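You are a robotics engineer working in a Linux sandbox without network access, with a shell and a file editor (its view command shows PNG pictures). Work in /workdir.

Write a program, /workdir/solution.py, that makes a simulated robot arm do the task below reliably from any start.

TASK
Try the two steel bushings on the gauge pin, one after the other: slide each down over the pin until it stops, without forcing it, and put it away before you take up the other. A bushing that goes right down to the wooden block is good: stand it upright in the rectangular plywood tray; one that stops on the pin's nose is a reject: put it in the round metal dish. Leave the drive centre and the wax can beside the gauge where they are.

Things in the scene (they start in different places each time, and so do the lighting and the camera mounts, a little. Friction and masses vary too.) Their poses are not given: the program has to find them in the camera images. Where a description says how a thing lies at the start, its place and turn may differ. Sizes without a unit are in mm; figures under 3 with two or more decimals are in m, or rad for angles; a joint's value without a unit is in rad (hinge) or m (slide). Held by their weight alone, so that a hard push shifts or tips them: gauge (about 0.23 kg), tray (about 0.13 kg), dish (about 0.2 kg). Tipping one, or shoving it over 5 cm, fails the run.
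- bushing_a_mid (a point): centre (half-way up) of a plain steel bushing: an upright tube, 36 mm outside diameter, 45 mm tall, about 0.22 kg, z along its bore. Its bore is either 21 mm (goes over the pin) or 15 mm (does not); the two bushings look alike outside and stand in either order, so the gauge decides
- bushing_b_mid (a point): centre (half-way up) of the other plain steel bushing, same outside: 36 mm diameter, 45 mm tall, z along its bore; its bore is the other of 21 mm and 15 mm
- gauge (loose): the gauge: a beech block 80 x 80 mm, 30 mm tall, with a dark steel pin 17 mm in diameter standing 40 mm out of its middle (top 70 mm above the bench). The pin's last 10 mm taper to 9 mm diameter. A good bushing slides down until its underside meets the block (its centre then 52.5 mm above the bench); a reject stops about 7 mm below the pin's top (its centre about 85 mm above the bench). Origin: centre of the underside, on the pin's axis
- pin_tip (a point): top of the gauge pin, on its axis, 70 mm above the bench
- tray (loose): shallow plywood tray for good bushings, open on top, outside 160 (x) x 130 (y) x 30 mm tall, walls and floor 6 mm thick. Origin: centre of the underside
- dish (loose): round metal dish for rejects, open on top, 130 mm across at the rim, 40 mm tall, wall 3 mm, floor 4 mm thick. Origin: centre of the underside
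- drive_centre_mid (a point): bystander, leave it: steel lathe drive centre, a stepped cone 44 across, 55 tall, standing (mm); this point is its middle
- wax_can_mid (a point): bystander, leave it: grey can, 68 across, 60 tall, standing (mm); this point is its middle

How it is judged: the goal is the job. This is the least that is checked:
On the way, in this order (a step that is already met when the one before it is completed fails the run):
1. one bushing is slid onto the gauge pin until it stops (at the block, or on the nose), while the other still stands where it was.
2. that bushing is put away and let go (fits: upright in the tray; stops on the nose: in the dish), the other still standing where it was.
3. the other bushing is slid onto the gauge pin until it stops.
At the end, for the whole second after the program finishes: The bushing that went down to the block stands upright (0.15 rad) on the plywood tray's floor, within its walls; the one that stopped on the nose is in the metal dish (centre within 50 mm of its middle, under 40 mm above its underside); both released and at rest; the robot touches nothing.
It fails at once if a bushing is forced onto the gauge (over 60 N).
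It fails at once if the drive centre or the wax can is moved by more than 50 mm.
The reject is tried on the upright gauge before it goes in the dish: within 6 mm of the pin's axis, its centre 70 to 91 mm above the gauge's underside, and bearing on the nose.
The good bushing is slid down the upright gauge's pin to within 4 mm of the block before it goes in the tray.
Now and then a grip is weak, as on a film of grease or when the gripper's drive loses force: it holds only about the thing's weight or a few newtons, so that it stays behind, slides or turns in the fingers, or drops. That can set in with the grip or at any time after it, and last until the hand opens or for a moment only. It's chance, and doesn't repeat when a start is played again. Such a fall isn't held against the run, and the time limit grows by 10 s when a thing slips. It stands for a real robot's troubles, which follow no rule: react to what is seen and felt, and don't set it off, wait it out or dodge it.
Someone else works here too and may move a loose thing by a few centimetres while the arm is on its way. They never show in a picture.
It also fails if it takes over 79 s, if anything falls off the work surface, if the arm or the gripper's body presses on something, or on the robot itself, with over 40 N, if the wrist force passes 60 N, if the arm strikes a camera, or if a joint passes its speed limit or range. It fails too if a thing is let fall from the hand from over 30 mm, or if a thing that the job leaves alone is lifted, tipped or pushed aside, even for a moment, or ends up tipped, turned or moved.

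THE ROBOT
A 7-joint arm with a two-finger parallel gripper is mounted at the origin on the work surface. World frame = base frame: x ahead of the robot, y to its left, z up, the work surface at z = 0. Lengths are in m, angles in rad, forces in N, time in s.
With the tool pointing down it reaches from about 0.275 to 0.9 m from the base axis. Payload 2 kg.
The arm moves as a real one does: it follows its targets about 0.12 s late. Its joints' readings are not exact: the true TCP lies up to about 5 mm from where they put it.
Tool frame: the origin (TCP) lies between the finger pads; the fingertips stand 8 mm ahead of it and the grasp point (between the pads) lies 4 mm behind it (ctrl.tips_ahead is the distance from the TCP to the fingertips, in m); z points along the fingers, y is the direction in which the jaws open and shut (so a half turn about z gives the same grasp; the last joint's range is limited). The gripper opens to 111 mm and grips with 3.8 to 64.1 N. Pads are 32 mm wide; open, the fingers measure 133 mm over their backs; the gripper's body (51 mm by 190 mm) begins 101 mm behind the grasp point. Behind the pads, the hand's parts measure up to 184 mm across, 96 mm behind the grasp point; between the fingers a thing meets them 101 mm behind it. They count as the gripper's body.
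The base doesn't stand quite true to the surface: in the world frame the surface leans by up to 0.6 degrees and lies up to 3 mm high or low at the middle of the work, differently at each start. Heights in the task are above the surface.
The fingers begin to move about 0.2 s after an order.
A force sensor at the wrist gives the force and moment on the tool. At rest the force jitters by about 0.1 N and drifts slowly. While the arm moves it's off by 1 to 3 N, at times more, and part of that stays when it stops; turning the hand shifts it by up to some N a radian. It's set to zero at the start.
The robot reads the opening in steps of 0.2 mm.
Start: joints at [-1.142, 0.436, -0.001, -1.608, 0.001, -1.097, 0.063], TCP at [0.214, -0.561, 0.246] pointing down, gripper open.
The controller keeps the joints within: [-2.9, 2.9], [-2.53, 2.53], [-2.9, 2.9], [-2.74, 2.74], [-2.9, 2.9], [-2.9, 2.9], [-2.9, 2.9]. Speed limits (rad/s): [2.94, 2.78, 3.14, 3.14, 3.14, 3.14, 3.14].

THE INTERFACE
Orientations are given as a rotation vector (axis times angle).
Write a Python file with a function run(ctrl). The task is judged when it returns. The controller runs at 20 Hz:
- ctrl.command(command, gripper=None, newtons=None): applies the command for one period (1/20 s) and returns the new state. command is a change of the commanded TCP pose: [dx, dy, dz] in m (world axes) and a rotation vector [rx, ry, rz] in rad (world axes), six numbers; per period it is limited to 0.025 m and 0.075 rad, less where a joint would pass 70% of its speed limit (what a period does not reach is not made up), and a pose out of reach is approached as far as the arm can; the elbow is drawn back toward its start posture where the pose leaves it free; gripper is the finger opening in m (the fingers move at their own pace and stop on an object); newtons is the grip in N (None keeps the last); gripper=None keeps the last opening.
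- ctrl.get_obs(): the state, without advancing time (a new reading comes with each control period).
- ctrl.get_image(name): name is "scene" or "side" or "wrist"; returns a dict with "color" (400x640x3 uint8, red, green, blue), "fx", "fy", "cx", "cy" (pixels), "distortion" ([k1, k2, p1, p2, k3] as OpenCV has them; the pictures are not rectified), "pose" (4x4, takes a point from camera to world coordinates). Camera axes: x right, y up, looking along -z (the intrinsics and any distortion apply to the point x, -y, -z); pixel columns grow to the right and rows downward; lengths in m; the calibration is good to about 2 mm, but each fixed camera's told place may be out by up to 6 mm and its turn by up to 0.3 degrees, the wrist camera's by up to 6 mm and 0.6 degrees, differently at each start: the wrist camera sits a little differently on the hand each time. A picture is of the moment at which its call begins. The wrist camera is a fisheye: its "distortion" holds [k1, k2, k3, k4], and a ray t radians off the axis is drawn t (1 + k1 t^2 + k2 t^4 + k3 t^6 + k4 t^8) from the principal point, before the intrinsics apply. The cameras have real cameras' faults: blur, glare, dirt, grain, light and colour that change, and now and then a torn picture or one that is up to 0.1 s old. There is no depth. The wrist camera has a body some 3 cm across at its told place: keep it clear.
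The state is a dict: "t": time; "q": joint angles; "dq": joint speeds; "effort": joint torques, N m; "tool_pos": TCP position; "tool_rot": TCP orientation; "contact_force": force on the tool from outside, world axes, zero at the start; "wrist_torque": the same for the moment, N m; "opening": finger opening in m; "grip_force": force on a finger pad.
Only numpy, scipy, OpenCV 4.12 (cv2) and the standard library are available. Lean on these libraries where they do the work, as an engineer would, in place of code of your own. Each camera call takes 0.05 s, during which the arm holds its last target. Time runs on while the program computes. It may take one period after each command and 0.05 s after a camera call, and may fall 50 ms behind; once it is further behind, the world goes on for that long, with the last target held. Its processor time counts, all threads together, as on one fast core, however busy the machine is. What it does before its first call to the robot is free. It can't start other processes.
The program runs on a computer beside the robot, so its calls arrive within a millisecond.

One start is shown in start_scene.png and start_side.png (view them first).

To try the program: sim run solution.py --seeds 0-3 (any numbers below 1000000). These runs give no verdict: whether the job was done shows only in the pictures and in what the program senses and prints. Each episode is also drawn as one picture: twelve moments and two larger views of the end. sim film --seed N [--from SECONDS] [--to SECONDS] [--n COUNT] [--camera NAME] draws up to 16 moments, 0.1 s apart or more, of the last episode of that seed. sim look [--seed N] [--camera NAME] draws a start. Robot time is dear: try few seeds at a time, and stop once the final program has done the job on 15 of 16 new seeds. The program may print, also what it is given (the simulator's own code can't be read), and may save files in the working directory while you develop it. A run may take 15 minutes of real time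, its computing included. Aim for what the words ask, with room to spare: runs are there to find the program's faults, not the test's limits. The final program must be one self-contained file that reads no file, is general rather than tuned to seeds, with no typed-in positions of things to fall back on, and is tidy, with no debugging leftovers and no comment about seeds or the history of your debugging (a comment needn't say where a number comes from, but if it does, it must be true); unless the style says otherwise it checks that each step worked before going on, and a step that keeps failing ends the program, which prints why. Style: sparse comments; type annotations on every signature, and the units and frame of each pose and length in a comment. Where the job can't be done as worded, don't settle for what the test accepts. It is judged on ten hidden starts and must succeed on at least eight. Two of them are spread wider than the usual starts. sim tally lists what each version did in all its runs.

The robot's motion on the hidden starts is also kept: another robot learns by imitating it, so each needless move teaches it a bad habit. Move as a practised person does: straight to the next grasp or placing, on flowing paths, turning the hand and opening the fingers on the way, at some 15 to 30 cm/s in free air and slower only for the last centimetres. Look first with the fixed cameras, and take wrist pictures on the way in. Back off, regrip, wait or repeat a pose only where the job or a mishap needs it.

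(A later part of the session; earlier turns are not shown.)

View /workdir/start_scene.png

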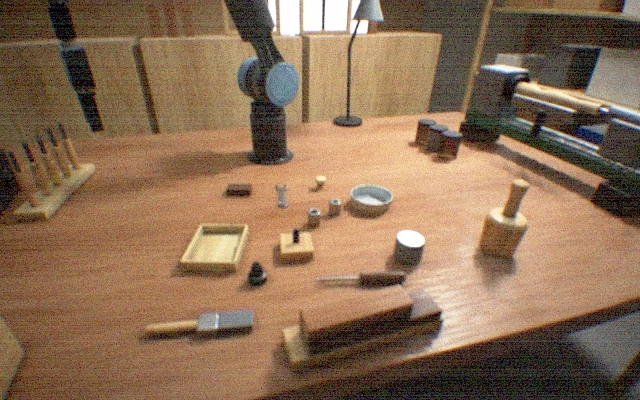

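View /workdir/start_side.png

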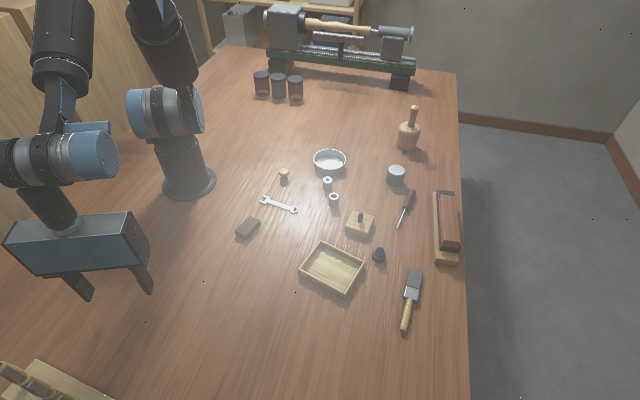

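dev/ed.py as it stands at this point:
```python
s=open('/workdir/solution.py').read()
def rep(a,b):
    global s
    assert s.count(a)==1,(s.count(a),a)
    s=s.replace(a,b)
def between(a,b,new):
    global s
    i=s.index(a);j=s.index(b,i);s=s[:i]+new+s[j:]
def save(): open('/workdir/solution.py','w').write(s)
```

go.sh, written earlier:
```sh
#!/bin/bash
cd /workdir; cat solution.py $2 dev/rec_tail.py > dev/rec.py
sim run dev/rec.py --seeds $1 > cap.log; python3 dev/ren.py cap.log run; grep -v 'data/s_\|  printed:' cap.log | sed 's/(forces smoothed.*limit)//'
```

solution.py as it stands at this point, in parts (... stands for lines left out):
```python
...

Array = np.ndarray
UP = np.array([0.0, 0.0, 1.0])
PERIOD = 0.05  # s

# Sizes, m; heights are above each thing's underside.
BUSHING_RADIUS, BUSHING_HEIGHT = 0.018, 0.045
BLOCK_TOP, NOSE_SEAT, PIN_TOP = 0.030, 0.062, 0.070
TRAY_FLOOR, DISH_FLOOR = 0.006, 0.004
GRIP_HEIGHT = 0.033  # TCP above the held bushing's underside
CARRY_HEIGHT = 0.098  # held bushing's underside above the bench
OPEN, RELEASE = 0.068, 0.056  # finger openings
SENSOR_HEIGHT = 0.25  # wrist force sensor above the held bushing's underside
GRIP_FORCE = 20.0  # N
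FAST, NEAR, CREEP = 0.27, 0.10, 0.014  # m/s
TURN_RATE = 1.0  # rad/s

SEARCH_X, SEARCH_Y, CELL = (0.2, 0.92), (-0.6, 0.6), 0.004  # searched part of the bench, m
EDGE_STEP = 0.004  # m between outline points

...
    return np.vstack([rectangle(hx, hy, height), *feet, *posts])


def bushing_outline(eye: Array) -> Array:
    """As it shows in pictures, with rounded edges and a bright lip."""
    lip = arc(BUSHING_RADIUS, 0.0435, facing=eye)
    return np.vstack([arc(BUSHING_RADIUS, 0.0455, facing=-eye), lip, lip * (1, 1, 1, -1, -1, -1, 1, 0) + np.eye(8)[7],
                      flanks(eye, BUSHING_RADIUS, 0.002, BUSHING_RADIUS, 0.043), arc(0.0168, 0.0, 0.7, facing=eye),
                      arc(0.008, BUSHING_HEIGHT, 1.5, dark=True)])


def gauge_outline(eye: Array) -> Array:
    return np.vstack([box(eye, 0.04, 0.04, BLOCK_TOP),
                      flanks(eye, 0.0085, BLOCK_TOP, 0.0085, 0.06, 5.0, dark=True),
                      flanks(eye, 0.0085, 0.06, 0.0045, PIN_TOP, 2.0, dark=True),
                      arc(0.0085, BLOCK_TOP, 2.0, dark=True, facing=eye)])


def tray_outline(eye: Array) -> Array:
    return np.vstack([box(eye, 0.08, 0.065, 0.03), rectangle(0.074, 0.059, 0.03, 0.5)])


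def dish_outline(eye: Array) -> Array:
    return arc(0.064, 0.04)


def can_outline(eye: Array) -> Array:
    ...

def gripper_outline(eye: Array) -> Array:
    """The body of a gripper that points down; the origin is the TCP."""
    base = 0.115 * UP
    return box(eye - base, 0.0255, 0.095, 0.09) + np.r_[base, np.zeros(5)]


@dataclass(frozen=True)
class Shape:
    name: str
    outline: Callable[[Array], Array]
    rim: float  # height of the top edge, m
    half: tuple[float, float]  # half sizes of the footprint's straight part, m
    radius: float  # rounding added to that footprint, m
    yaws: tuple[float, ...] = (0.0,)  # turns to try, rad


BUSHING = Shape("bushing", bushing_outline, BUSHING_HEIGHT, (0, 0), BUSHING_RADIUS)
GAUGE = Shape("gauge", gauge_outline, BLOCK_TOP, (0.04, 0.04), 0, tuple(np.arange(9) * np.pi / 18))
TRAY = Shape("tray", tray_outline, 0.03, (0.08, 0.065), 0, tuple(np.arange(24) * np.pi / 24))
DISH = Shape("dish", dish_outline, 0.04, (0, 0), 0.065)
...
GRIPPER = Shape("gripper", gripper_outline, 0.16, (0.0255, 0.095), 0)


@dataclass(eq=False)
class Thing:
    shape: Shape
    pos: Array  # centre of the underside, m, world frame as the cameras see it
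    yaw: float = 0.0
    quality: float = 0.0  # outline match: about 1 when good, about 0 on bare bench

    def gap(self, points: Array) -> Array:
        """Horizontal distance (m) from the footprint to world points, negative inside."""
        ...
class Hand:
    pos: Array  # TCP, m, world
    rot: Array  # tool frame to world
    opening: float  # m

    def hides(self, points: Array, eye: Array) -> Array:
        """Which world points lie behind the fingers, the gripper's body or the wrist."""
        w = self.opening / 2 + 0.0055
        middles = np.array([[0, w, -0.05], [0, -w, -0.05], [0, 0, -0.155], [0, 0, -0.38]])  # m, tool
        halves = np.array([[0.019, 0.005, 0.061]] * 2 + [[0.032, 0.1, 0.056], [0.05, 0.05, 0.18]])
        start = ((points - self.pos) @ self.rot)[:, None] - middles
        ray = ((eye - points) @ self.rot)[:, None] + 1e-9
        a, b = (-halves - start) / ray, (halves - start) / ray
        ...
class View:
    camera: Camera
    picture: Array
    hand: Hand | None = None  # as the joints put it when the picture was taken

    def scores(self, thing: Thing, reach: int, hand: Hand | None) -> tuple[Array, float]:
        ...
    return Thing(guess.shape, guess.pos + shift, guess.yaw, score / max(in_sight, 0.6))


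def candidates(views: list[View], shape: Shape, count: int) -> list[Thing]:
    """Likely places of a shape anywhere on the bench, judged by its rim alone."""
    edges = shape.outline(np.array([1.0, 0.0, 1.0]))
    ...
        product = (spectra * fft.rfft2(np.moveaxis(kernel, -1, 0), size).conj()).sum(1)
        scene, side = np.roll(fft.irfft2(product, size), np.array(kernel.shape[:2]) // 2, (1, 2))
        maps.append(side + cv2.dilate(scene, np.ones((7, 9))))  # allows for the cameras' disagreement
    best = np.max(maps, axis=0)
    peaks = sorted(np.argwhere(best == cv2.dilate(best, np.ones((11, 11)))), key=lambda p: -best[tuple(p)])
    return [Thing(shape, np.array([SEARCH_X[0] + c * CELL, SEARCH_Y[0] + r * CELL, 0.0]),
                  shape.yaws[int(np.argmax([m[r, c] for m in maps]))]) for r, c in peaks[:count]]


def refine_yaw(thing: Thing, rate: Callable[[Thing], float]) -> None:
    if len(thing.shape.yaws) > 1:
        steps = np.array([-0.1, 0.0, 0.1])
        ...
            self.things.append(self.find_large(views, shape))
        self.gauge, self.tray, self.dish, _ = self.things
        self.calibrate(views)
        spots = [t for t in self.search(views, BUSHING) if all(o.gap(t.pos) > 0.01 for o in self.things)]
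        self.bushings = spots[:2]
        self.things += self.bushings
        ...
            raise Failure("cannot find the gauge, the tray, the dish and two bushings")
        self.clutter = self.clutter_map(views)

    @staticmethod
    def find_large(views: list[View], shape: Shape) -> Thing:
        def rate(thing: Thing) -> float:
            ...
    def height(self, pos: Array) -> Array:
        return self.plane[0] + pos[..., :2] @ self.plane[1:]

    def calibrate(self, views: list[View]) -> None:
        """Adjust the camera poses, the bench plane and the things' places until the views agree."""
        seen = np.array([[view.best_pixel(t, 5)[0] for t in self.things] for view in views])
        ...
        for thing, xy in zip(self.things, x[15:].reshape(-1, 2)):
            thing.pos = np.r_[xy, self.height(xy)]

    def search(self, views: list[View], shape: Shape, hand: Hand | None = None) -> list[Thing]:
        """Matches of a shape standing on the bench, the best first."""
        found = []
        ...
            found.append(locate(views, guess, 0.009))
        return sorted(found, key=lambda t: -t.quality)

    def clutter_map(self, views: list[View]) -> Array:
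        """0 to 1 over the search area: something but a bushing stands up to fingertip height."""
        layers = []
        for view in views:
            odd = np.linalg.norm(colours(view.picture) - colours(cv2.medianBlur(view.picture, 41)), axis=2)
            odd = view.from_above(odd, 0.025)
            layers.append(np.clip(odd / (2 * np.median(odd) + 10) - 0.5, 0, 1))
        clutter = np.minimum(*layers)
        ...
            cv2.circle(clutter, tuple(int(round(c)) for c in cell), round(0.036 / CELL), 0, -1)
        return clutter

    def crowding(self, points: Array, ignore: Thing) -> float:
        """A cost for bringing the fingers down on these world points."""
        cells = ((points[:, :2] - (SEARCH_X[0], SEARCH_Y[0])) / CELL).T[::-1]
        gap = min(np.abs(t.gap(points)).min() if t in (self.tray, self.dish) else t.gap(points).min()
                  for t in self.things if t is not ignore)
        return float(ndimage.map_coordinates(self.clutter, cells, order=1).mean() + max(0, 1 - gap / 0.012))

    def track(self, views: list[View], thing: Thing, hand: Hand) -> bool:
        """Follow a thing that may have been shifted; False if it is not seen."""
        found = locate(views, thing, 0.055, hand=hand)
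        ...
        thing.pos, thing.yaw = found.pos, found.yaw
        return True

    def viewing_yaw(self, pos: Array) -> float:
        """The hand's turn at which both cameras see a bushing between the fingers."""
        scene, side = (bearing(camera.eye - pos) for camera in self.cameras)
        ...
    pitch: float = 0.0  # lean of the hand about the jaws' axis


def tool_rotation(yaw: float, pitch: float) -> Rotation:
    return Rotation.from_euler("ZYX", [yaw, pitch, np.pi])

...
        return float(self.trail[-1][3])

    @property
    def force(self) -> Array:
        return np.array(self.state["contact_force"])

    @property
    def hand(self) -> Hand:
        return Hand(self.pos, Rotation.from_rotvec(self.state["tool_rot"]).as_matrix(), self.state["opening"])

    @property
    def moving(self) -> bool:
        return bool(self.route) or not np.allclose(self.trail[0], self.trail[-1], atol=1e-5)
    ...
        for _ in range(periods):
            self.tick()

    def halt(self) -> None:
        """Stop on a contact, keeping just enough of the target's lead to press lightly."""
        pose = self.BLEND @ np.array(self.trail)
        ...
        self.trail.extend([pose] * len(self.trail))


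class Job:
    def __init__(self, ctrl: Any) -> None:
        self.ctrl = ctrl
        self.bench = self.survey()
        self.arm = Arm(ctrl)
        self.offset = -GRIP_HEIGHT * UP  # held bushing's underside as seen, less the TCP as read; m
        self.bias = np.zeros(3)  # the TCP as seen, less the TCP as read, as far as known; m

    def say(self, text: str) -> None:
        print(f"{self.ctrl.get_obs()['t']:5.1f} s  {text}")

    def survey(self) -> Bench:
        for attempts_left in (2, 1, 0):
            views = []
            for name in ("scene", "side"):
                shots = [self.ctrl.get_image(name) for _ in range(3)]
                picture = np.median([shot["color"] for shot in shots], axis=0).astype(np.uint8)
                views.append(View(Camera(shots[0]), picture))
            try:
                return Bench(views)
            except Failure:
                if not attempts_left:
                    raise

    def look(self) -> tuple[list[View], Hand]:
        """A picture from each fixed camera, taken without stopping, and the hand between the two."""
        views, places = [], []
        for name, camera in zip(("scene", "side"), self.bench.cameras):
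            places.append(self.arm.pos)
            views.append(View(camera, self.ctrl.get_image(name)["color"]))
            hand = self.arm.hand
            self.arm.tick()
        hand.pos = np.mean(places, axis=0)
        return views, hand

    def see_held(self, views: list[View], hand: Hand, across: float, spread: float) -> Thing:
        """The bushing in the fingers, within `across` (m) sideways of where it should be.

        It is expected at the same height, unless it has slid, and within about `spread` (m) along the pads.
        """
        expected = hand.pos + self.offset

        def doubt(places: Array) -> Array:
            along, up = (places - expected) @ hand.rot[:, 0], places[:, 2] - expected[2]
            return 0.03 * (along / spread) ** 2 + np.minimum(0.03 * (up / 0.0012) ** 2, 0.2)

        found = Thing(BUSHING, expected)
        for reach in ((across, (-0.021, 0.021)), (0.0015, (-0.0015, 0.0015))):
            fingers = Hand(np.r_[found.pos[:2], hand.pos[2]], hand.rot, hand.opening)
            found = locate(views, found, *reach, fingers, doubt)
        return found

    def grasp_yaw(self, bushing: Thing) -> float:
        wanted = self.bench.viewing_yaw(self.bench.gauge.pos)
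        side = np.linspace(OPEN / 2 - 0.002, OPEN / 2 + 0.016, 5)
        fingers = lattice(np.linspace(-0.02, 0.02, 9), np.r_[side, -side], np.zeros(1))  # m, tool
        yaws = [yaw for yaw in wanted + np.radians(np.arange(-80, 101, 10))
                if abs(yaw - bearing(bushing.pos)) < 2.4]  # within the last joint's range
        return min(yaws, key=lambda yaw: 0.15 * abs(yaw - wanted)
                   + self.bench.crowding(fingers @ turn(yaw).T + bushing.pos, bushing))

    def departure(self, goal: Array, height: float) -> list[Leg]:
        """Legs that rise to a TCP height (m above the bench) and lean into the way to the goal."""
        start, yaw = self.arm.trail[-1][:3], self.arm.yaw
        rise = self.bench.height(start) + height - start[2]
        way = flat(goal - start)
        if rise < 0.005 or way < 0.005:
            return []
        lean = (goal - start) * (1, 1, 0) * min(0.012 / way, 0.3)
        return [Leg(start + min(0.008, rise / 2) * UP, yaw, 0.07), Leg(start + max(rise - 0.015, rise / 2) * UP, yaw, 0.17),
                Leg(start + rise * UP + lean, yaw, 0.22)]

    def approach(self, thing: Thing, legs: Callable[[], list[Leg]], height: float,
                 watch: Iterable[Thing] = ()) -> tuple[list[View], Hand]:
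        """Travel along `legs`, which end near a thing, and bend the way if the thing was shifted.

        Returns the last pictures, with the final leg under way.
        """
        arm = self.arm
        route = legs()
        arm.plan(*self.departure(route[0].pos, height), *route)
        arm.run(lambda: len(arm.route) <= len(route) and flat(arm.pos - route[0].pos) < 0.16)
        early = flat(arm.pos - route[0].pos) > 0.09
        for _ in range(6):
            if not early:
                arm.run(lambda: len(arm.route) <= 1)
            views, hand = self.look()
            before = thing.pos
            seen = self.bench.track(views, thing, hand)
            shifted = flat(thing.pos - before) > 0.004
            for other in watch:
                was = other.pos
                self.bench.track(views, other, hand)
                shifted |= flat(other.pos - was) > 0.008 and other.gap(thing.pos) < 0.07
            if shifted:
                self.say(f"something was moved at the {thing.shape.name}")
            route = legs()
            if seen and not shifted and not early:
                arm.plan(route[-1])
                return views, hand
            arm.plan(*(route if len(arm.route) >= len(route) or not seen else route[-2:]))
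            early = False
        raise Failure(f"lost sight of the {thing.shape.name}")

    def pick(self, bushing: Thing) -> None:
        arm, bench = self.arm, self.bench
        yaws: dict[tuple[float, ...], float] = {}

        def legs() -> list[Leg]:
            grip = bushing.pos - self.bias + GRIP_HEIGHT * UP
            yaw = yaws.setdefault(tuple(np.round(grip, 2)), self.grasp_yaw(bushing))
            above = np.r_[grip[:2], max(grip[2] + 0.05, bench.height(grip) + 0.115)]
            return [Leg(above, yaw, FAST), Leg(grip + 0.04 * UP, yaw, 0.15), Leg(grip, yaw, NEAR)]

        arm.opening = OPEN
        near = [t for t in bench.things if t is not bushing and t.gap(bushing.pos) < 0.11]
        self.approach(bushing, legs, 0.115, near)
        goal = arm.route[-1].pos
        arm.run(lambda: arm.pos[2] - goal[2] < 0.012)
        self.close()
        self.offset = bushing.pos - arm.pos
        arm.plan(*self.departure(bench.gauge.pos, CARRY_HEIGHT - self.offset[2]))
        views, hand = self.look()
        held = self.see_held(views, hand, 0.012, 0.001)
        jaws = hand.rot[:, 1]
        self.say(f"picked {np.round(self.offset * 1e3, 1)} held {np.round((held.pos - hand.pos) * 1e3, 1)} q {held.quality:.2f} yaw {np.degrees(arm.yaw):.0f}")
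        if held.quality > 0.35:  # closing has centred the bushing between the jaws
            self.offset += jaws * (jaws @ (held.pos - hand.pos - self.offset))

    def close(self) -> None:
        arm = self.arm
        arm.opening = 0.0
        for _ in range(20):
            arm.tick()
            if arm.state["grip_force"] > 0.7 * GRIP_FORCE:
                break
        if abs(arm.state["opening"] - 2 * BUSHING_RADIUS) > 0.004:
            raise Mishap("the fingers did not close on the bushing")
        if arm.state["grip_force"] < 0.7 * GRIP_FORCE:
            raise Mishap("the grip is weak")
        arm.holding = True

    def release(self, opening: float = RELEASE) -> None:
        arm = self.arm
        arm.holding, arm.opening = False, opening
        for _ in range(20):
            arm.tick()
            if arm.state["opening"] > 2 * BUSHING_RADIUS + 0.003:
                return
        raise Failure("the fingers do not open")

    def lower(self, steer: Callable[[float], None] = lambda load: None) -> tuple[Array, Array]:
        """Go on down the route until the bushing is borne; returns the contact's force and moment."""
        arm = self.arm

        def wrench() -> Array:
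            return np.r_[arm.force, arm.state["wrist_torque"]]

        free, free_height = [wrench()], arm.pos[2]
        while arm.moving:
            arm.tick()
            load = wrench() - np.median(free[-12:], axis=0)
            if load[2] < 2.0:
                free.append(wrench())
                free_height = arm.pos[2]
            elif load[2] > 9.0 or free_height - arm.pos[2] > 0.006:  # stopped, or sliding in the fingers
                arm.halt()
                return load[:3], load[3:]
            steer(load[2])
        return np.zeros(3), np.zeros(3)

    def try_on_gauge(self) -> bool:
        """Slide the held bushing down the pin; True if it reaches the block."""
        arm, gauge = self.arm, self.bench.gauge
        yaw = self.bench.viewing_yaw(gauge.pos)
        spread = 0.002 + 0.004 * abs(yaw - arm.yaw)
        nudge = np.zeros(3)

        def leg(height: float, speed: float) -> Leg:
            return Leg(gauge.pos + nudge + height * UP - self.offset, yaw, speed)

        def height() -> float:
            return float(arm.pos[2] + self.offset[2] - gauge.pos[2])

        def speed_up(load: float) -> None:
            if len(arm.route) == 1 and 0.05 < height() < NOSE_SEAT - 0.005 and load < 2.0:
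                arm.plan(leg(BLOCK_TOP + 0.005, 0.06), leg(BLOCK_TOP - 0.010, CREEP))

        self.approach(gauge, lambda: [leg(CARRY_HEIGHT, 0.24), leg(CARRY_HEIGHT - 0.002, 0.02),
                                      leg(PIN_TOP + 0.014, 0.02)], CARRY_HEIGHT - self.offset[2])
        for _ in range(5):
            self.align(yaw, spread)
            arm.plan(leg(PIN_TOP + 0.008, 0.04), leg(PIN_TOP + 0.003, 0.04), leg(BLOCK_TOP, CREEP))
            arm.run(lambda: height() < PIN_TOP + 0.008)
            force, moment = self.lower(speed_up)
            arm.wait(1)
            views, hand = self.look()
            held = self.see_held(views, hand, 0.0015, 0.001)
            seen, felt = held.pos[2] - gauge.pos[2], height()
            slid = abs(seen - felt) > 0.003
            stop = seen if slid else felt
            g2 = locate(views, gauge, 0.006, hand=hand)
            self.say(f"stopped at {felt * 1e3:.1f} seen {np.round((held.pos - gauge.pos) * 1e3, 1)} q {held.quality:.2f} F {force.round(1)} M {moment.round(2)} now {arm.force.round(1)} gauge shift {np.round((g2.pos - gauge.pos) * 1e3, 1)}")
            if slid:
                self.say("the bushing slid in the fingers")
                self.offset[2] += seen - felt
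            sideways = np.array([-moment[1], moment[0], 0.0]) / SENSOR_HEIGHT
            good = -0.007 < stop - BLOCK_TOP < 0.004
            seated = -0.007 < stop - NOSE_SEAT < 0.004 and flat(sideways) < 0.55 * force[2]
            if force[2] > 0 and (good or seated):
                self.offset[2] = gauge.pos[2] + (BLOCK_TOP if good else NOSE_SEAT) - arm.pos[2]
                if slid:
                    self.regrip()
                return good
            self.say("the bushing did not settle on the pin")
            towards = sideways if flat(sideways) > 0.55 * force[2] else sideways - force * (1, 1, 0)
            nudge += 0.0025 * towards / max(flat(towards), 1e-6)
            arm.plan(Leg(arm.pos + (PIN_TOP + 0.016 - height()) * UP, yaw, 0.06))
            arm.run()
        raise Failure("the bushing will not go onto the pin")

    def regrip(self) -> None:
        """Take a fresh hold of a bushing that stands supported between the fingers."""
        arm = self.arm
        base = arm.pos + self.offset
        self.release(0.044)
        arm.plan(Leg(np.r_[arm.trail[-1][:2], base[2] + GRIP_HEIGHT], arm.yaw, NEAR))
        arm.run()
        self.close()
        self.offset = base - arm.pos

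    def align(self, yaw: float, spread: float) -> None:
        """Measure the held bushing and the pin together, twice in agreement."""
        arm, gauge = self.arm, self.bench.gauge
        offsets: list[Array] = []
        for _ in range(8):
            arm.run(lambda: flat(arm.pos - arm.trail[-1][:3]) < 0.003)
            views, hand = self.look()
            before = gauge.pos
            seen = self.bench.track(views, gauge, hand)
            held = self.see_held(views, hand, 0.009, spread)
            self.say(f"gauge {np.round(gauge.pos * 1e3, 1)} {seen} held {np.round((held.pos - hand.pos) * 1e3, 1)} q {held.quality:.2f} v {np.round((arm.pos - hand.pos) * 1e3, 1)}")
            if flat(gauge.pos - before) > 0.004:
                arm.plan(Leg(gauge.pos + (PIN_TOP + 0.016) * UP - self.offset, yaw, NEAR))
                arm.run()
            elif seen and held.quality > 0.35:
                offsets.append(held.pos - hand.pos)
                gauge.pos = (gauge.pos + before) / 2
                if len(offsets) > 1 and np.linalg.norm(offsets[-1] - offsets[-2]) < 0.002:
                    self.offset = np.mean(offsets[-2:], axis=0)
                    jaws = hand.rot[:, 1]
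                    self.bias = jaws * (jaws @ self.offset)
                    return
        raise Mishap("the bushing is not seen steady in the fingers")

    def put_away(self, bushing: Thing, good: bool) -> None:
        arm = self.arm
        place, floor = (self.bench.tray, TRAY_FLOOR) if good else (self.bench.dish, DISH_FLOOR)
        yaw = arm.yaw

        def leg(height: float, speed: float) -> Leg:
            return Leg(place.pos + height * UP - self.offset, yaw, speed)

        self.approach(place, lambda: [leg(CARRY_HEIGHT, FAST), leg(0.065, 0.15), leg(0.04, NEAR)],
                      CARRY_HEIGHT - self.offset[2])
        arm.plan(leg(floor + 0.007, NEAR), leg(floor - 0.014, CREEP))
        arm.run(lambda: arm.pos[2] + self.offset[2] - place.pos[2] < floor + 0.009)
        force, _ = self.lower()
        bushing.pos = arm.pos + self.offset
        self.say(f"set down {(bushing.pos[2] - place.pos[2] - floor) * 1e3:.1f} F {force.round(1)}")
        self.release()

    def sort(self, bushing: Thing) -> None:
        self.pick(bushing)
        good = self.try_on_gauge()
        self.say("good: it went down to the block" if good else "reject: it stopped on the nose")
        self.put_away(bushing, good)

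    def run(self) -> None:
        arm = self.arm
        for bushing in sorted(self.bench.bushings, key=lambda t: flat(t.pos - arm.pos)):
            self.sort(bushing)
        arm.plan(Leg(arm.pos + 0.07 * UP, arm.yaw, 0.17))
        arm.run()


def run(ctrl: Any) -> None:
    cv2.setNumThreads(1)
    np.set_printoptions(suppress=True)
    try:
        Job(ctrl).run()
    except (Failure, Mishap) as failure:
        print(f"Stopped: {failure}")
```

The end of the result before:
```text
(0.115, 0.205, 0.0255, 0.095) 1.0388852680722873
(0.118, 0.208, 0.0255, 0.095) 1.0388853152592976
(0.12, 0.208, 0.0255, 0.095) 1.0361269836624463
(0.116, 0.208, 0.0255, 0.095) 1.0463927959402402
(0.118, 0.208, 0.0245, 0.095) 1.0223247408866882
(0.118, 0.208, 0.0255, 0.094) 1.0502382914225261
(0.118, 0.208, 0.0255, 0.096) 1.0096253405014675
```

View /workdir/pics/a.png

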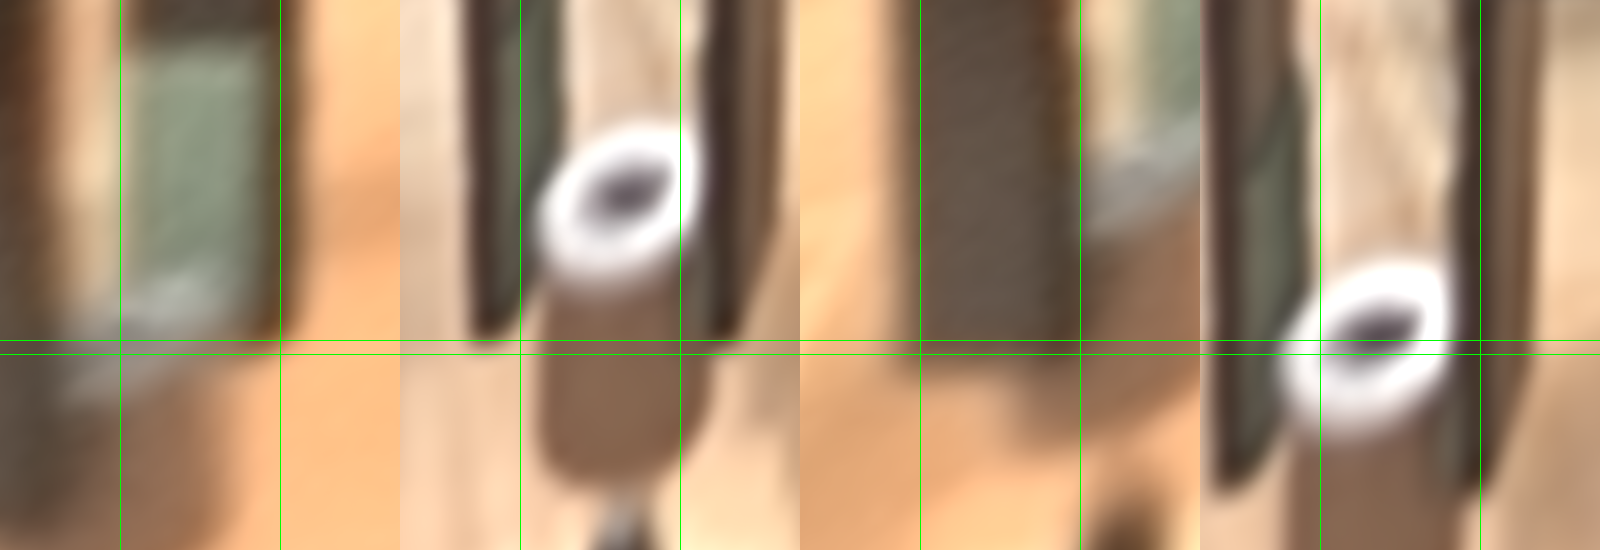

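```bash
cd /workdir/dev; python3 - <<'E'
from ed import *
rep("GRIP_HEIGHT = 0.033","GRIP_HEIGHT = 0.030")
rep("GRIP_FORCE = 20.0","GRIP_FORCE = 32.0")
rep("CARRY_HEIGHT = 0.098  # held bushing's underside above the bench\n","CARRY_HEIGHT = 0.098  # held bushing's underside above the bench\nCLEAR_HEIGHT = 0.115  # empty hand's TCP above the bench\n")
rep("TURN_RATE = 1.0  # rad/s\n","TURN_RATE = 1.0  # rad/s\nLEAN = 0.7  # rad that the hand leans, first one way and then the other, to stand a bushing up\n")
rep('''    base = 0.115 * UP
    return box(eye - base, 0.0255, 0.095, 0.09)''','''    base = 0.116 * UP
    return box(eye - base, 0.0255, 0.0945, 0.091)''')
between("def bushing_outline","def gauge_outline",'''def bushing_outline(eye: Array) -> Array:
    """As it shows in pictures, with rounded edges and a lip brighter than the wall below it."""
    bright_lip = arc(BUSHING_RADIUS, 0.0435, dark=True, facing=eye)
    bright_lip[:, 3:6] *= -1
    return np.vstack([arc(BUSHING_RADIUS, 0.0455, facing=-eye), arc(BUSHING_RADIUS, 0.0435, facing=eye),
                      bright_lip, arc(0.008, BUSHING_HEIGHT, 1.5, dark=True),
                      flanks(eye, BUSHING_RADIUS, 0.002, BUSHING_RADIUS, 0.043),
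                      arc(0.0168, 0.0, 0.7, facing=eye)])


def fallen_outline(eye: Array) -> Array:
    """A bushing on its side, its bore along x."""
    rot = Rotation.from_euler("y", np.copysign(np.pi / 2, eye[0])).as_matrix()
    origin = BUSHING_RADIUS * UP - BUSHING_HEIGHT / 2 * rot[:, 2]
    eye = (eye - origin) @ rot
    edges = np.vstack([arc(BUSHING_RADIUS, BUSHING_HEIGHT), arc(0.009, BUSHING_HEIGHT),
                       flanks(eye, BUSHING_RADIUS, 0.0, BUSHING_RADIUS, BUSHING_HEIGHT),
                       arc(BUSHING_RADIUS, 0.0, facing=eye)])
    return np.hstack([edges[:, :3] @ rot.T + origin, edges[:, 3:6] @ rot.T, edges[:, 6:]])


''')
rep('''GAUGE = Shape(''','''FALLEN = Shape("fallen bushing", fallen_outline, BUSHING_RADIUS, (BUSHING_HEIGHT / 2, BUSHING_RADIUS), 0,
               tuple(np.arange(12) * np.pi / 12))
GAUGE = Shape(''')
between("        spots = [t for t","    @staticmethod",'''        spots = [locate(views, self.on_bench(guess), 0.009) for guess in candidates(views, BUSHING, 8)]
        spots = [t for t in spots if all(other.gap(t.pos) > 0.01 for other in self.things)]
        self.bushings = sorted(spots, key=lambda t: -t.quality)[:2]
        self.things += self.bushings
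        if len(spots) < 2 or min(t.quality for t in (self.gauge, self.tray, self.dish, *self.bushings)) < 0.5:
            raise Failure("cannot find the gauge, the tray, the dish and two bushings")
        self.first_views = views
        self.clutter = self.clutter_map(views)

''')
rep('''    def calibrate(self''','''    def on_bench(self, thing: Thing) -> Thing:
        """The thing, set on the bench or on whatever is under it."""
        floors = ((self.tray, TRAY_FLOOR), (self.dish, DISH_FLOOR), (self.gauge, BLOCK_TOP))
        thing.pos[2] = self.height(thing.pos) + sum(z for under, z in floors if under.gap(thing.pos) < -0.01)
        return thing

    def calibrate(self''')
between("    def search(","    def clutter_map","")
rep("odd = view.from_above(odd, 0.025)","odd = view.from_above(odd, 0.022)")
between("    def track(","    def viewing_yaw",'''    def track(self, views: list[View], thing: Thing) -> bool:
        """Follow a thing that may have been shifted; False if it is not seen."""
        found = locate(views, thing, 0.055)
        if flat(found.pos - thing.pos) > 0.004:
            found.pos[2] += self.height(found.pos) - self.height(thing.pos)
            refine_yaw(found, lambda t: locate(views, t, 0.0045).quality)
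            found = locate(views, found, 0.0045)
            twin = thing in self.bushings and any(t is not thing and t.gap(found.pos) < 0 for t in self.bushings)
            if twin or found.quality < 0.75 * thing.quality:
                found = locate(views, thing, 0.003)
        if found.quality < 0.55 * thing.quality:
            return False
        thing.pos, thing.yaw = found.pos, found.yaw
        return True

    def find_lost(self, views: list[View], lost: Thing) -> Thing:
        """The best match for a bushing on the pin, or anywhere that has changed since the first look."""
        layers = []
        for view, first in zip(views, self.first_views):
            change = colours(view.picture) - colours(first.picture)
            change = np.linalg.norm(change - cv2.blur(change, (41, 41)), axis=2)
            layers.append(view.from_above(change, BUSHING_RADIUS))
        changed = cv2.GaussianBlur(np.minimum(*layers), (0, 0), 0.01 / CELL)
        places = [lost.pos, *(cell_centre(cell) for cell in peaks(changed)[:10])]
        guesses = [self.on_bench(Thing(shape, place.copy(), yaw))
                   for place in places for shape in (BUSHING, FALLEN) for yaw in shape.yaws]
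        found = [locate(views, guess, 0.018) for guess in guesses]
        found = [t for t in found if self.gauge.gap(t.pos) > -0.03]
        found += [locate(views, Thing(BUSHING, self.gauge.pos + z * UP), 0.003) for z in (BLOCK_TOP, NOSE_SEAT)]
        best = max((t for t in found if all(b is lost or b.gap(t.pos) > 0.012 for b in self.bushings)),
                   key=lambda t: t.quality)
        refine_yaw(best, lambda t: locate(views, t, 0.003).quality)
        return locate(views, best, 0.003)

''')
rep('''def candidates(''','''def peaks(layer: Array) -> list[Array]:
    """Cells (row, column) of the local maxima, the highest first."""
    return sorted(np.argwhere(layer == cv2.dilate(layer, np.ones((11, 11)))), key=lambda cell: -layer[tuple(cell)])


def cell_centre(cell: Array) -> Array:
    return np.array([SEARCH_X[0] + cell[1] * CELL, SEARCH_Y[0] + cell[0] * CELL, 0.0])


def candidates(''')
between("    best = np.max(maps","def refine_yaw",'''    turns = np.argmax(maps, axis=0)
    return [Thing(shape, cell_centre(cell), shape.yaws[turns[tuple(cell)]])
            for cell in peaks(np.max(maps, axis=0))[:count]]


''')
rep('''    @property
    def hand(self) -> Hand:
        return Hand(self.pos, Rotation.from_rotvec(self.state["tool_rot"]).as_matrix(), self.state["opening"])
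''','''    @property
    def rot(self) -> Rotation:
        return Rotation.from_rotvec(self.state["tool_rot"])
''')
rep("    hand: Hand | None = None  # as the joints put it when the picture was taken","    hand: Hand  # as the joints put it when the picture was taken")
rep('''    opening: float  # m

''','''    opening: float  # m
    bias: Array  # the TCP as the cameras see it, less `pos`, as far as known; m

''')
rep("start = ((points - self.pos) @ self.rot)","start = ((points - self.pos - self.bias) @ self.rot)")
rep('''    def halt(self)''','''    def reach(self, *legs: Leg) -> None:
        """Follow the legs to rest and make up for whatever the joints' limits held back."""
        self.plan(*legs)
        self.run()
        for _ in range(3):
            self.wait(4)
            if np.linalg.norm(self.pos - self.target) < 0.004 and (self.rot * self.target_rot.inv()).magnitude() < 0.03:
                return
            self.target, self.target_rot = self.pos, self.rot
            self.wait(6)
        raise Failure("the arm cannot reach the pose it needs")

    def halt(self)''')
between("class Job:","def run(ctrl",'''class Job:
    def __init__(self, ctrl: Any) -> None:
        self.ctrl = ctrl
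        self.arm = Arm(ctrl)
        self.sightings: list[Array] = []  # of the TCP, less the TCP as read; m, world axes
        self.offset = np.zeros(3)  # held bushing's underside as seen, less the TCP as read; m, world axes
        self.bench = self.survey()

    @property
    def bias(self) -> Array:
        """From the TCP as the joints put it to the TCP as the cameras see it; m, world axes."""
        return np.median(self.sightings[-3:], axis=0) if self.sightings else np.zeros(3)

    def say(self, text: str) -> None:
        print(f"{self.ctrl.get_obs()['t']:5.1f} s  {text}")

    def hand(self) -> Hand:
        return Hand(self.arm.pos, self.arm.rot.as_matrix(), self.arm.state["opening"], self.bias)

    def survey(self, tries: int = 3) -> Bench:
        views = []
        for name in CAMERAS:
            shots = [self.ctrl.get_image(name) for _ in range(3)]
            picture = np.median([shot["color"] for shot in shots], axis=0).astype(np.uint8)
            views.append(View(Camera(shots[0]), picture, self.hand()))
        try:
            bench = Bench(views)
        except Failure:
            if tries == 1:
                raise
            return self.survey(tries - 1)
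        self.see_gripper(views)
        return bench

    def look(self) -> list[View]:
        """A picture from each fixed camera, taken without stopping."""
        views = []
        for name, camera in zip(CAMERAS, self.bench.cameras):
            views.append(View(camera, self.ctrl.get_image(name)["color"], self.hand()))
            self.arm.tick()
        return views

    def see_gripper(self, views: list[View]) -> None:
        found = locate(views, Thing(GRIPPER, np.zeros(3)), 0.0135, (-0.012, 0.012), carried=True)
        if found.quality > 0.65:
            self.sightings.append(found.pos)

    def see_held(self, views: list[View], across: float) -> Thing:
        """The bushing in the fingers, its position taken from the TCP.

        It is expected where it was gripped, give or take `across` (m), unless it has slid up or down.
        """
        def doubt(places: Array) -> Array:
            along, up = (places - self.offset) @ views[0].hand.rot[:, 0], places[:, 2] - self.offset[2]
            return 0.03 * (along / 0.0025) ** 2 + np.minimum(0.03 * (up / 0.0012) ** 2, 0.2)

        found = locate(views, Thing(BUSHING, self.offset), across, (-0.021, 0.021), True, doubt)
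        return locate(views, found, 0.0015, (-0.0015, 0.0015), True, doubt)

    def departure(self, goal: Array, height: float) -> list[Leg]:
        """Legs that rise to a TCP height (m above the bench) and curve into the way to the goal."""
        start, yaw = self.arm.trail[-1][:3], self.arm.yaw
        rise = self.bench.height(start) + height - start[2]
        if rise < 0.005:
            return []
        way = (goal - start) * (1, 1, 0)
        curve = way * min(0.012 / max(flat(way), 1e-6), 0.3)
        ease = [] if self.arm.moving else [Leg(start + min(0.008, rise / 2) * UP, yaw, 0.07)]
        return [*ease, Leg(start + max(rise - 0.015, rise / 2) * UP, yaw, 0.17),
                Leg(start + rise * UP + curve, yaw, 0.22)]

    def approach(self, thing: Thing, legs: Callable[[], list[Leg]], height: float,
                 neighbours: Iterable[Thing] = ()) -> list[View] | None:
        """Travel at a TCP height (m) and along `legs` to a thing, bending the way if it was shifted.

        Returns the last pictures with the final leg under way, or None if the thing is not seen.
        """
        arm = self.arm
        route = legs()
        far = flat(route[0].pos - arm.pos) > 0.012
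        arm.plan(*(self.departure(route[0].pos, height) if far or arm.holding else []), *route)
        arm.run(lambda: len(arm.route) <= len(route) and flat(arm.pos - route[0].pos) < 0.17)
        early = flat(arm.pos - route[0].pos) > 0.11
        for _ in range(6):
            if not early:
                arm.run(lambda: len(arm.route) <= 1)
            views = self.look()
            before = thing.pos
            seen = self.bench.track(views, thing)
            shifted = flat(thing.pos - before) > 0.004
            self.see_gripper(views)
            for other in neighbours:
                before = other.pos
                self.bench.track(views, other)
                shifted |= flat(other.pos - before) > 0.008 and other.gap(thing.pos) < 0.07
            if shifted:
                self.say(f"following a shift at the {thing.shape.name}")
            route = legs()
            if seen and not shifted and not early:
                arm.plan(route[-1])
                return views
            arm.plan(*(route if len(arm.route) >= len(route) or not seen else route[-2:]))
            early = False
        arm.plan()
        return None

    def grasp_yaw(self, bushing: Thing, wanted: float) -> float:
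        """The turn of the hand nearest the wanted one that leaves the fingers room."""
        yaws = [yaw for yaw in wanted + np.radians(np.arange(-90, 91, 10))
                if abs(yaw - bearing(bushing.pos)) < 2.4]  # within the last joint's range
        return min(yaws, key=lambda yaw: 0.15 * abs(yaw - wanted) + self.bench.crowding(bushing, yaw))

    def pick(self, bushing: Thing) -> None:
        arm, bench = self.arm, self.bench
        yaw = bench.viewing_yaw(bench.gauge.pos)

        def legs() -> list[Leg]:
            nonlocal yaw
            yaw = self.grasp_yaw(bushing, yaw)
            grip = bushing.pos + GRIP_HEIGHT * UP - self.bias
            above = np.r_[grip[:2], max(grip[2] + 0.05, bench.height(grip) + CLEAR_HEIGHT)]
            route = [Leg(above, yaw, FAST), Leg(grip + 0.042 * UP, yaw, 0.15), Leg(grip, yaw, NEAR)]
            return route[1:] if overhead else route

        overhead = flat(bushing.pos - self.bias - arm.pos) < 0.012
        arm.opening = OPEN
        neighbours = [t for t in bench.things if t is not bushing and 0 < t.gap(bushing.pos) < 0.11]
        if self.approach(bushing, legs, CLEAR_HEIGHT, neighbours) is None:
            raise Mishap("the bushing is not where it was")
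        goal = arm.route[-1].pos
        arm.run(lambda: arm.pos[2] - goal[2] < 0.012)
        self.close()
        self.offset = bushing.pos - arm.pos
        self.say(f"DBG picked {np.round(self.offset * 1e3, 1)} bias {np.round(self.bias * 1e3, 1)} yaw {np.degrees(arm.yaw):.0f}")

    def close(self) -> None:
        """Grip the bushing that stands between the fingers."""
        arm = self.arm
        for _ in range(3):
            arm.opening = 0.0
            for _ in range(16):
                arm.tick()
                if arm.state["grip_force"] > 0.8 * GRIP_FORCE:
                    break
            if abs(arm.state["opening"] - 2 * BUSHING_RADIUS) > 0.004:
                raise Mishap("the fingers did not close on the bushing")
            if arm.state["grip_force"] > 0.8 * GRIP_FORCE:
                arm.holding = True
                return
            self.say("the grip is weak")
            self.release(AJAR)
        raise Mishap("the grip stays weak")

    def release(self, opening: float, enough: float = 2 * BUSHING_RADIUS + 0.004) -> None:
        arm = self.arm
        arm.holding, arm.opening = False, opening
        for _ in range(30):
            arm.tick()
            if arm.state["opening"] > enough:
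                return
        raise Failure("the fingers do not open")

    def lower(self, steer: Callable[[], None] = lambda: None) -> Contact | None:
        """Go on down the route until something bears the load; `steer` is called while nothing does."""
        arm = self.arm
        free, free_height = [arm.wrench], arm.pos[2]
        while arm.moving:
            arm.tick()
            load = arm.wrench - np.median(free[-12:], axis=0)
            give = free_height - arm.pos[2]
            if load[2] < 1.6:
                free.append(arm.wrench)
                free_height = arm.pos[2]
                steer()
            elif load[2] > 9.0 or give > 0.007:
                arm.halt()
                return Contact(load[:3], np.array([-load[4], load[3], 0.0]) / SENSOR_HEIGHT, give > 0.004)
        return None

    def align(self, yaw: float) -> None:
        """Measure the held bushing and the pin together, twice in agreement if they can be seen."""
        arm, gauge = self.arm, self.bench.gauge
        offsets: list[Array] = []
        for _ in range(6):
            arm.run(lambda: flat(arm.pos - arm.trail[-1][:3]) < 0.003)
            views = self.look()
            before = gauge.pos
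            seen = self.bench.track(views, gauge)
            held = self.see_held(views, 0.0075)
            self.say(f"DBG gauge {np.round(gauge.pos * 1e3, 1)} {seen} held {np.round(held.pos * 1e3, 1)} q {held.quality:.2f}")
            if flat(gauge.pos - before) > 0.004:
                arm.plan(Leg(gauge.pos + (PIN_TOP + 0.016) * UP - self.offset, yaw, NEAR))
                arm.run()
            elif seen and held.quality > 0.35:
                gauge.pos = (gauge.pos + before) / 2
                offsets.append(held.pos)
                if len(offsets) > 1 and np.linalg.norm(offsets[-1] - offsets[-2]) < 0.002:
                    break
        if offsets:
            self.offset = np.mean(offsets[-2:], axis=0)

    def try_on_gauge(self) -> bool | None:
        """Slide the held bushing down the pin: True at the block, False on the nose, None if it won't go."""
        arm, gauge = self.arm, self.bench.gauge
        yaw = self.bench.viewing_yaw(gauge.pos)
        nudge = np.zeros(3)

        def leg(level: float, speed: float) -> Leg:
            return Leg(gauge.pos + nudge + level * UP - self.offset, yaw, speed)

        def height() -> float:
            return float(arm.pos[2] + self.offset[2] - gauge.pos[2])

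        def past_nose() -> None:
            if len(arm.route) == 1 and 0.05 < height() < NOSE_SEAT - 0.005:
                arm.plan(leg(BLOCK_TOP + 0.005, 0.06), leg(BLOCK_TOP - 0.012, CREEP))

        def hover() -> list[Leg]:
            return [leg(CARRY_HEIGHT, 0.24), leg(CARRY_HEIGHT - 0.002, 0.02), leg(PIN_TOP + 0.014, 0.02)]

        if self.approach(gauge, hover, CARRY_HEIGHT + GRIP_HEIGHT) is None:
            raise Failure("lost sight of the gauge")
        for _ in range(4):
            self.align(yaw)
            arm.plan(leg(PIN_TOP + 0.008, 0.04), leg(PIN_TOP + 0.003, 0.04), leg(BLOCK_TOP, CREEP))
            arm.run(lambda: height() < PIN_TOP + 0.008)
            contact = self.lower(past_nose)
            arm.wait(4)
            self.say(f"DBG stopped at {height() * 1e3:.1f} {contact} now {arm.wrench[:3].round(1)}")
            if contact is None or contact.gave:
                held = self.see_held(self.look(), 0.0015)
                self.say(f"DBG slid {np.round((held.pos - self.offset) * 1e3, 1)} q {held.quality:.2f}")
                self.offset[2] = held.pos[2]
            if contact is not None:
                good = height() < NOSE_SEAT - 0.008
                wedged = flat(contact.push) > 0.55 * contact.force[2]
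                if good or (height() < NOSE_SEAT + 0.004 and not wedged):
                    stop = gauge.pos[2] + (BLOCK_TOP if good else NOSE_SEAT) - arm.pos[2]
                    if contact.gave or self.offset[2] - stop > 0.004 or abs(stop - self.bias[2] + GRIP_HEIGHT) > 0.008:
                        self.offset[2] = stop
                        self.regrip()
                    else:
                        self.offset[2] = (self.offset[2] + stop) / 2
                    return good
                towards = contact.push if wedged else contact.push - contact.force * (1, 1, 0)
                nudge += 0.0025 * towards / max(flat(towards), 1e-6)
            self.say("the bushing did not settle on the pin")
            arm.plan(Leg(arm.pos + (PIN_TOP + 0.016 - height()) * UP, yaw, 0.06))
            arm.run()
        return None

    def regrip(self) -> None:
        """Take a fresh hold of a bushing that the gauge supports between the fingers."""
        self.say("the bushing has slid in the fingers: gripping it afresh")
        arm = self.arm
        base = arm.pos + self.offset
        self.release(AJAR)
        arm.plan(Leg(np.r_[arm.trail[-1][:2], base[2] + GRIP_HEIGHT - self.bias[2]], arm.yaw, NEAR))
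        arm.run(lambda: not arm.route)
        self.close()
        self.offset = base - arm.pos

    def set_down(self, base: Array) -> Array:
        """Lower the held bushing until its underside is borne at about `base`, and let go."""
        arm = self.arm
        goal = base - self.offset
        arm.plan(Leg(goal + 0.008 * UP, arm.yaw, NEAR), Leg(goal - 0.016 * UP, arm.yaw, CREEP))
        arm.run(lambda: arm.pos[2] - goal[2] < 0.01)
        contact = self.lower()
        self.say(f"DBG set down {(arm.pos[2] - goal[2]) * 1e3:.1f} {contact}")
        if contact is None:
            raise Failure("found nothing under the bushing to set it on")
        self.release(RELEASE)
        return base

    def put_away(self, bushing: Thing, good: bool) -> None:
        arm = self.arm
        place, floor = (self.bench.tray, TRAY_FLOOR) if good else (self.bench.dish, DISH_FLOOR)
        yaw = arm.yaw

        def legs() -> list[Leg]:
            return [Leg(place.pos + level * UP - self.offset, yaw, speed)
                    for level, speed in ((CARRY_HEIGHT, FAST), (0.07, 0.15), (0.035, NEAR))]

        views = self.approach(place, legs, CARRY_HEIGHT + GRIP_HEIGHT)
        if views is None:
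            raise Failure(f"lost sight of the {place.shape.name}")
        held = self.see_held(views, 0.003)
        self.say(f"DBG held {np.round((held.pos - self.offset) * 1e3, 1)} q {held.quality:.2f}")
        if held.quality > 0.35:
            self.offset[2] = min(self.offset[2], held.pos[2] + 0.002)
        bushing.pos = self.set_down(place.pos + floor * UP)
        start = arm.pos[2]
        arm.plan(*self.departure(arm.pos, CLEAR_HEIGHT))
        if good:
            arm.run(lambda: arm.pos[2] - start > 0.002)
            quality = locate(self.look(), bushing, 0.009).quality
            self.say(f"DBG placed q {quality:.2f} of {bushing.quality:.2f}")
            if quality < 0.35:
                raise Mishap("the bushing is not seen standing in the tray")

    def is_put_away(self, bushing: Thing, good: bool) -> bool:
        if good:
            return bushing.shape is BUSHING and self.bench.tray.gap(bushing.pos) < -0.02
        return flat(bushing.pos - self.bench.dish.pos) < 0.045

    def find_again(self, bushing: Thing) -> None:
        """Open the hand and look for a lost bushing, drawing back if the hand is in the way."""
        arm = self.arm
        arm.plan()
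        self.release(OPEN, OPEN - 0.005)
        for attempt in range(4):
            arm.run()
            views = self.look()
            found = locate(views, bushing, 0.009)
            if found.quality < 0.7 * bushing.quality:
                found = self.bench.find_lost(views, bushing)
            again = locate(self.look(), found, 0.009)
            self.say(f"DBG found {found.shape.name} {np.round(found.pos * 1e3, 1)} {found.yaw:.2f} q {found.quality:.2f} {again.quality:.2f}")
            if min(found.quality, again.quality) > 0.5 and flat(again.pos - found.pos) < 0.003:
                bushing.shape, bushing.pos, bushing.yaw, bushing.quality = again.shape, again.pos, again.yaw, again.quality
                return
            if attempt:
                arm.plan(Leg(arm.trail[-1][:3] + 0.08 * UP, arm.yaw, 0.2))
        raise Failure("cannot find the bushing again")

    def stand_up(self, bushing: Thing, spot: Array) -> None:
        """Grip a fallen bushing with the hand leaning, lean the other way and stand it on a free spot."""
        arm, bench = self.arm, self.bench
        yaw = bushing.yaw + np.pi * round((bearing(bushing.pos) - 0.3 - bushing.yaw) / np.pi)
        along = turn(yaw)[:, 0]

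        def awkwardness(side: int) -> float:
            wrist, knuckle = bushing.pos + side * 0.27 * along, bushing.pos + side * 0.04 * along
            walled = any(t.gap(knuckle) > -0.006 > t.gap(bushing.pos) for t in (bench.tray, bench.dish))
            return abs(flat(wrist) - 0.58) + 0.3 * walled

        lean = LEAN * min((-1, 1), key=awkwardness)
        centre = bushing.pos + BUSHING_RADIUS * UP
        grip = centre + 0.006 * UP - self.bias
        arm.reach(*self.departure(grip, CLEAR_HEIGHT), Leg(grip + 0.1 * UP, yaw, 0.2, lean))
        arm.plan(Leg(grip + 0.045 * UP, yaw, NEAR, lean), Leg(grip, yaw, 0.02, lean))
        arm.run(lambda: arm.pos[2] - grip[2] < 0.044)
        if self.lower() is not None and arm.pos[2] - grip[2] > 0.006:
            arm.reach(Leg(grip + 0.1 * UP, yaw, NEAR, lean))
            raise Failure("no room for the fingers round the fallen bushing")
        self.close()
        in_hand = arm.rot.inv().apply(centre - self.bias - arm.pos)
        across = bearing(spot) + np.copysign(np.pi / 2, yaw - bearing(spot))
        goal = spot + 0.0255 * UP - tool_rotation(across, -lean).apply(in_hand) - self.bias
        arm.reach(Leg(grip + 0.11 * UP, yaw, 0.15, lean), Leg(goal + 0.11 * UP, across, 0.2, -lean))
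        arm.plan(Leg(goal + 0.012 * UP, across, NEAR, -lean), Leg(goal - 0.012 * UP, across, CREEP, -lean))
        arm.run(lambda: arm.pos[2] - goal[2] < 0.013)
        self.lower()
        self.release(OPEN, OPEN - 0.005)
        arm.reach(Leg(goal + 0.07 * UP, across, 0.15, -lean), Leg(goal + 0.09 * UP, bench.viewing_yaw(spot), 0.15))
        bushing.shape, bushing.pos = BUSHING, spot
        self.find_again(bushing)

    def sort(self, bushing: Thing) -> None:
        """Gauge one bushing and put it away, taking it up again after a mishap."""
        arm = self.arm
        good: bool | None = None
        spot = bushing.pos
        for _ in range(5):
            try:
                if bushing.shape is FALLEN:
                    self.stand_up(bushing, spot)
                    continue
                self.pick(bushing)
                if all(t.gap(bushing.pos) > 0 for t in (self.bench.gauge, self.bench.tray, self.bench.dish)):
                    spot = bushing.pos
                if good is None:
                    good = self.try_on_gauge()
                    if good is None:
                        arm.plan(Leg(spot + CARRY_HEIGHT * UP - self.offset, arm.yaw, 0.2))
                        arm.run(lambda: not arm.route)
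                        bushing.pos = self.set_down(spot)
                        raise Mishap("the bushing will not go onto the pin as it is held")
                    self.say("good: down to the block" if good else "reject: stopped on the nose")
                    bushing.pos = self.bench.gauge.pos + (BLOCK_TOP if good else NOSE_SEAT) * UP
                self.put_away(bushing, good)
                return
            except Mishap as mishap:
                self.say(str(mishap))
                self.find_again(bushing)
                if good is not None and self.is_put_away(bushing, good):
                    return
        raise Failure("the bushing could not be sorted in five tries")

    def run(self) -> None:
        arm = self.arm
        for bushing in sorted(self.bench.bushings, key=lambda t: flat(t.pos - arm.pos)):
            self.sort(bushing)
        arm.plan(*self.departure(arm.trail[-1][:3], 0.1))
        arm.run()
        self.say("both bushings are sorted")


''')
rep('''    def crowding(self, points: Array, ignore: Thing) -> float:
        """A cost for bringing the fingers down on these world points."""
''','''    def crowding(self, bushing: Thing, yaw: float) -> float:
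        """A cost for bringing the open fingers down round a bushing with the hand at this turn."""
        side = np.linspace(OPEN / 2 - 0.002, OPEN / 2 + 0.016, 5)
        points = lattice(np.linspace(-0.02, 0.02, 9), np.r_[side, -side], np.zeros(1)) @ turn(yaw).T + bushing.pos
        if self.gauge.gap(bushing.pos) < 0:
            return 0.0
''')
rep("if t is not ignore)","if t is not bushing)")
rep('''    @property
    def force(self) -> Array:
        return np.array(self.state["contact_force"])''','''    @property
    def wrench(self) -> Array:
        return np.r_[self.state["contact_force"], self.state["wrist_torque"]]''')
rep('''def tool_rotation(''','''@dataclass
class Contact:
    force: Array  # N, world axes
    push: Array  # sideways force at the bushing that would explain the wrist moment; N, world axes
    gave: bool  # the hand went on down under load


def tool_rotation(''')
rep("OPEN, RELEASE = 0.068, 0.056","OPEN, RELEASE, AJAR = 0.064, 0.056, 0.044")
rep("PERIOD = 0.05  # s\n",'PERIOD = 0.05  # s\nCAMERAS = ("scene", "side")\n')
rep("except (Failure, Mishap) as failure","except Failure as failure")
rep("np.set_printoptions(suppress=True)","np.set_printoptions(suppress=True, precision=1)  # DBG")
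save()
E
cd ..; python3 -m pyflakes solution.py 2>&1 | head; dev/go.sh 3,8 | grep -v drawn
```

```text
seed 3: ran (25.09 s, 0.79 s of it while the program computed)
  peaks : {'wrist_N': 27.19, 'joint_speed': 0.39}; upsets: ['bushing_a was moved 25 mm at 2.1 s']
      2.6 s  following a shift at the bushing
      4.6 s  DBG picked [  4.6   3.2 -26.5] bias [4.  3.  4.2] yaw -25
      6.9 s  DBG gauge [559.9  70.5  -0.7] True held [  0.4  -1.  -27.5] q 0.84
      7.1 s  DBG gauge [559.9  70.3  -0.7] True held [  0.6  -1.3 -27.5] q 0.86
     10.2 s  DBG stopped at 29.9 Contact(force=array([-1. , -1.1,  9.2]), push=array([-0.5, -1.5,  0. ]), gave=np.False_) now [-1.7  0.3  5.4]
     10.2 s  good: down to the block
     11.8 s  DBG held [ 0.5 -3.  -1. ] q 0.83
     13.1 s  DBG set down -0.0 Contact(force=array([-2.4, -1.2, 19.9]), push=array([-1.6, -0.5,  0. ]), gave=np.False_)
     13.9 s  DBG placed q 0.79 of 0.97
     15.7 s  DBG picked [  0.5  -1.1 -31.2] bias [ 0.5 -1.5 -0.5] yaw -65
     17.4 s  DBG gauge [559.6  69.3  -0.7] True held [ -0.    0.2 -31.5] q 0.89
     17.6 s  DBG gauge [559.5  69.5  -0.7] True held [ -0.3   0.2 -31.5] q 0.90
     19.3 s  DBG stopped at 60.8 Contact(force=array([-2. ,  0.8,  9.3]), push=array([-2.1,  1.2,  0. ]), gave=np.False_) now [-2.5  0.9  7.1]
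     19.3 s  reject: stopped on the nose
     21.3 s  DBG held [2.5 4.2 0.5] q 1.05
     22.7 s  DBG set down -0.4 Contact(force=array([-1.9,  4.2, 25.6]), push=array([-1.9,  4. ,  0. ]), gave=np.False_)
     23.7 s  both bushings are sorted
seed 8: ran (25.88 s, 0.43 s of it while the program computed)
  peaks : {'wrist_N': 30.46, 'joint_speed': 0.28}; upsets: ['bushing_a was moved 16 mm at 3.4 s']
      4.0 s  DBG picked [  2.   -0.9 -28.5] bias [ 1.2 -1.3  1.7] yaw -59
      5.8 s  DBG gauge [527.2  13.3  -1.3] True held [  0.2  -1.9 -28.8] q 0.82
      6.0 s  DBG gauge [527.2  13.6  -1.3] True held [  0.2  -1.7 -29. ] q 0.80
      7.7 s  DBG stopped at 60.5 Contact(force=array([-1.3,  1.7, 13.1]), push=array([-1.4,  1.9,  0. ]), gave=np.False_) now [-1.1  2.2 11.1]
      7.7 s  reject: stopped on the nose
      9.7 s  DBG held [2.  0.8 0. ] q 0.98
     11.1 s  DBG set down -1.2 Contact(force=array([-0.9,  1.5, 12.3]), push=array([-1.2,  1.4,  0. ]), gave=np.False_)
     13.5 s  following a shift at the bushing
     14.9 s  DBG picked [  0.8  -0.9 -29.8] bias [ 0.5 -1.5  0.5] yaw -49
     16.7 s  DBG gauge [527.   12.2  -1.3] True held [ -0.7  -0.4 -29.8] q 0.91
     16.9 s  DBG gauge [527.   12.2  -1.3] True held [ -0.7  -0.7 -29.8] q 0.86
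     20.0 s  DBG stopped at 29.2 Contact(force=array([-3.5,  2.5, 32. ]), push=array([-3.6,  2. ,  0. ]), gave=np.False_) now [-2.8  2.  13.9]
     20.0 s  good: down to the block
     22.2 s  DBG held [-0.2 -2.3 -0.7] q 0.66
     23.4 s  DBG set down 1.7 Contact(force=array([-5. ,  0.7, 35.1]), push=array([-4.9,  0.1,  0. ]), gave=np.False_)
     24.2 s  DBG placed q 0.67 of 0.90
     24.6 s  both bushings are sorted
2 run
```

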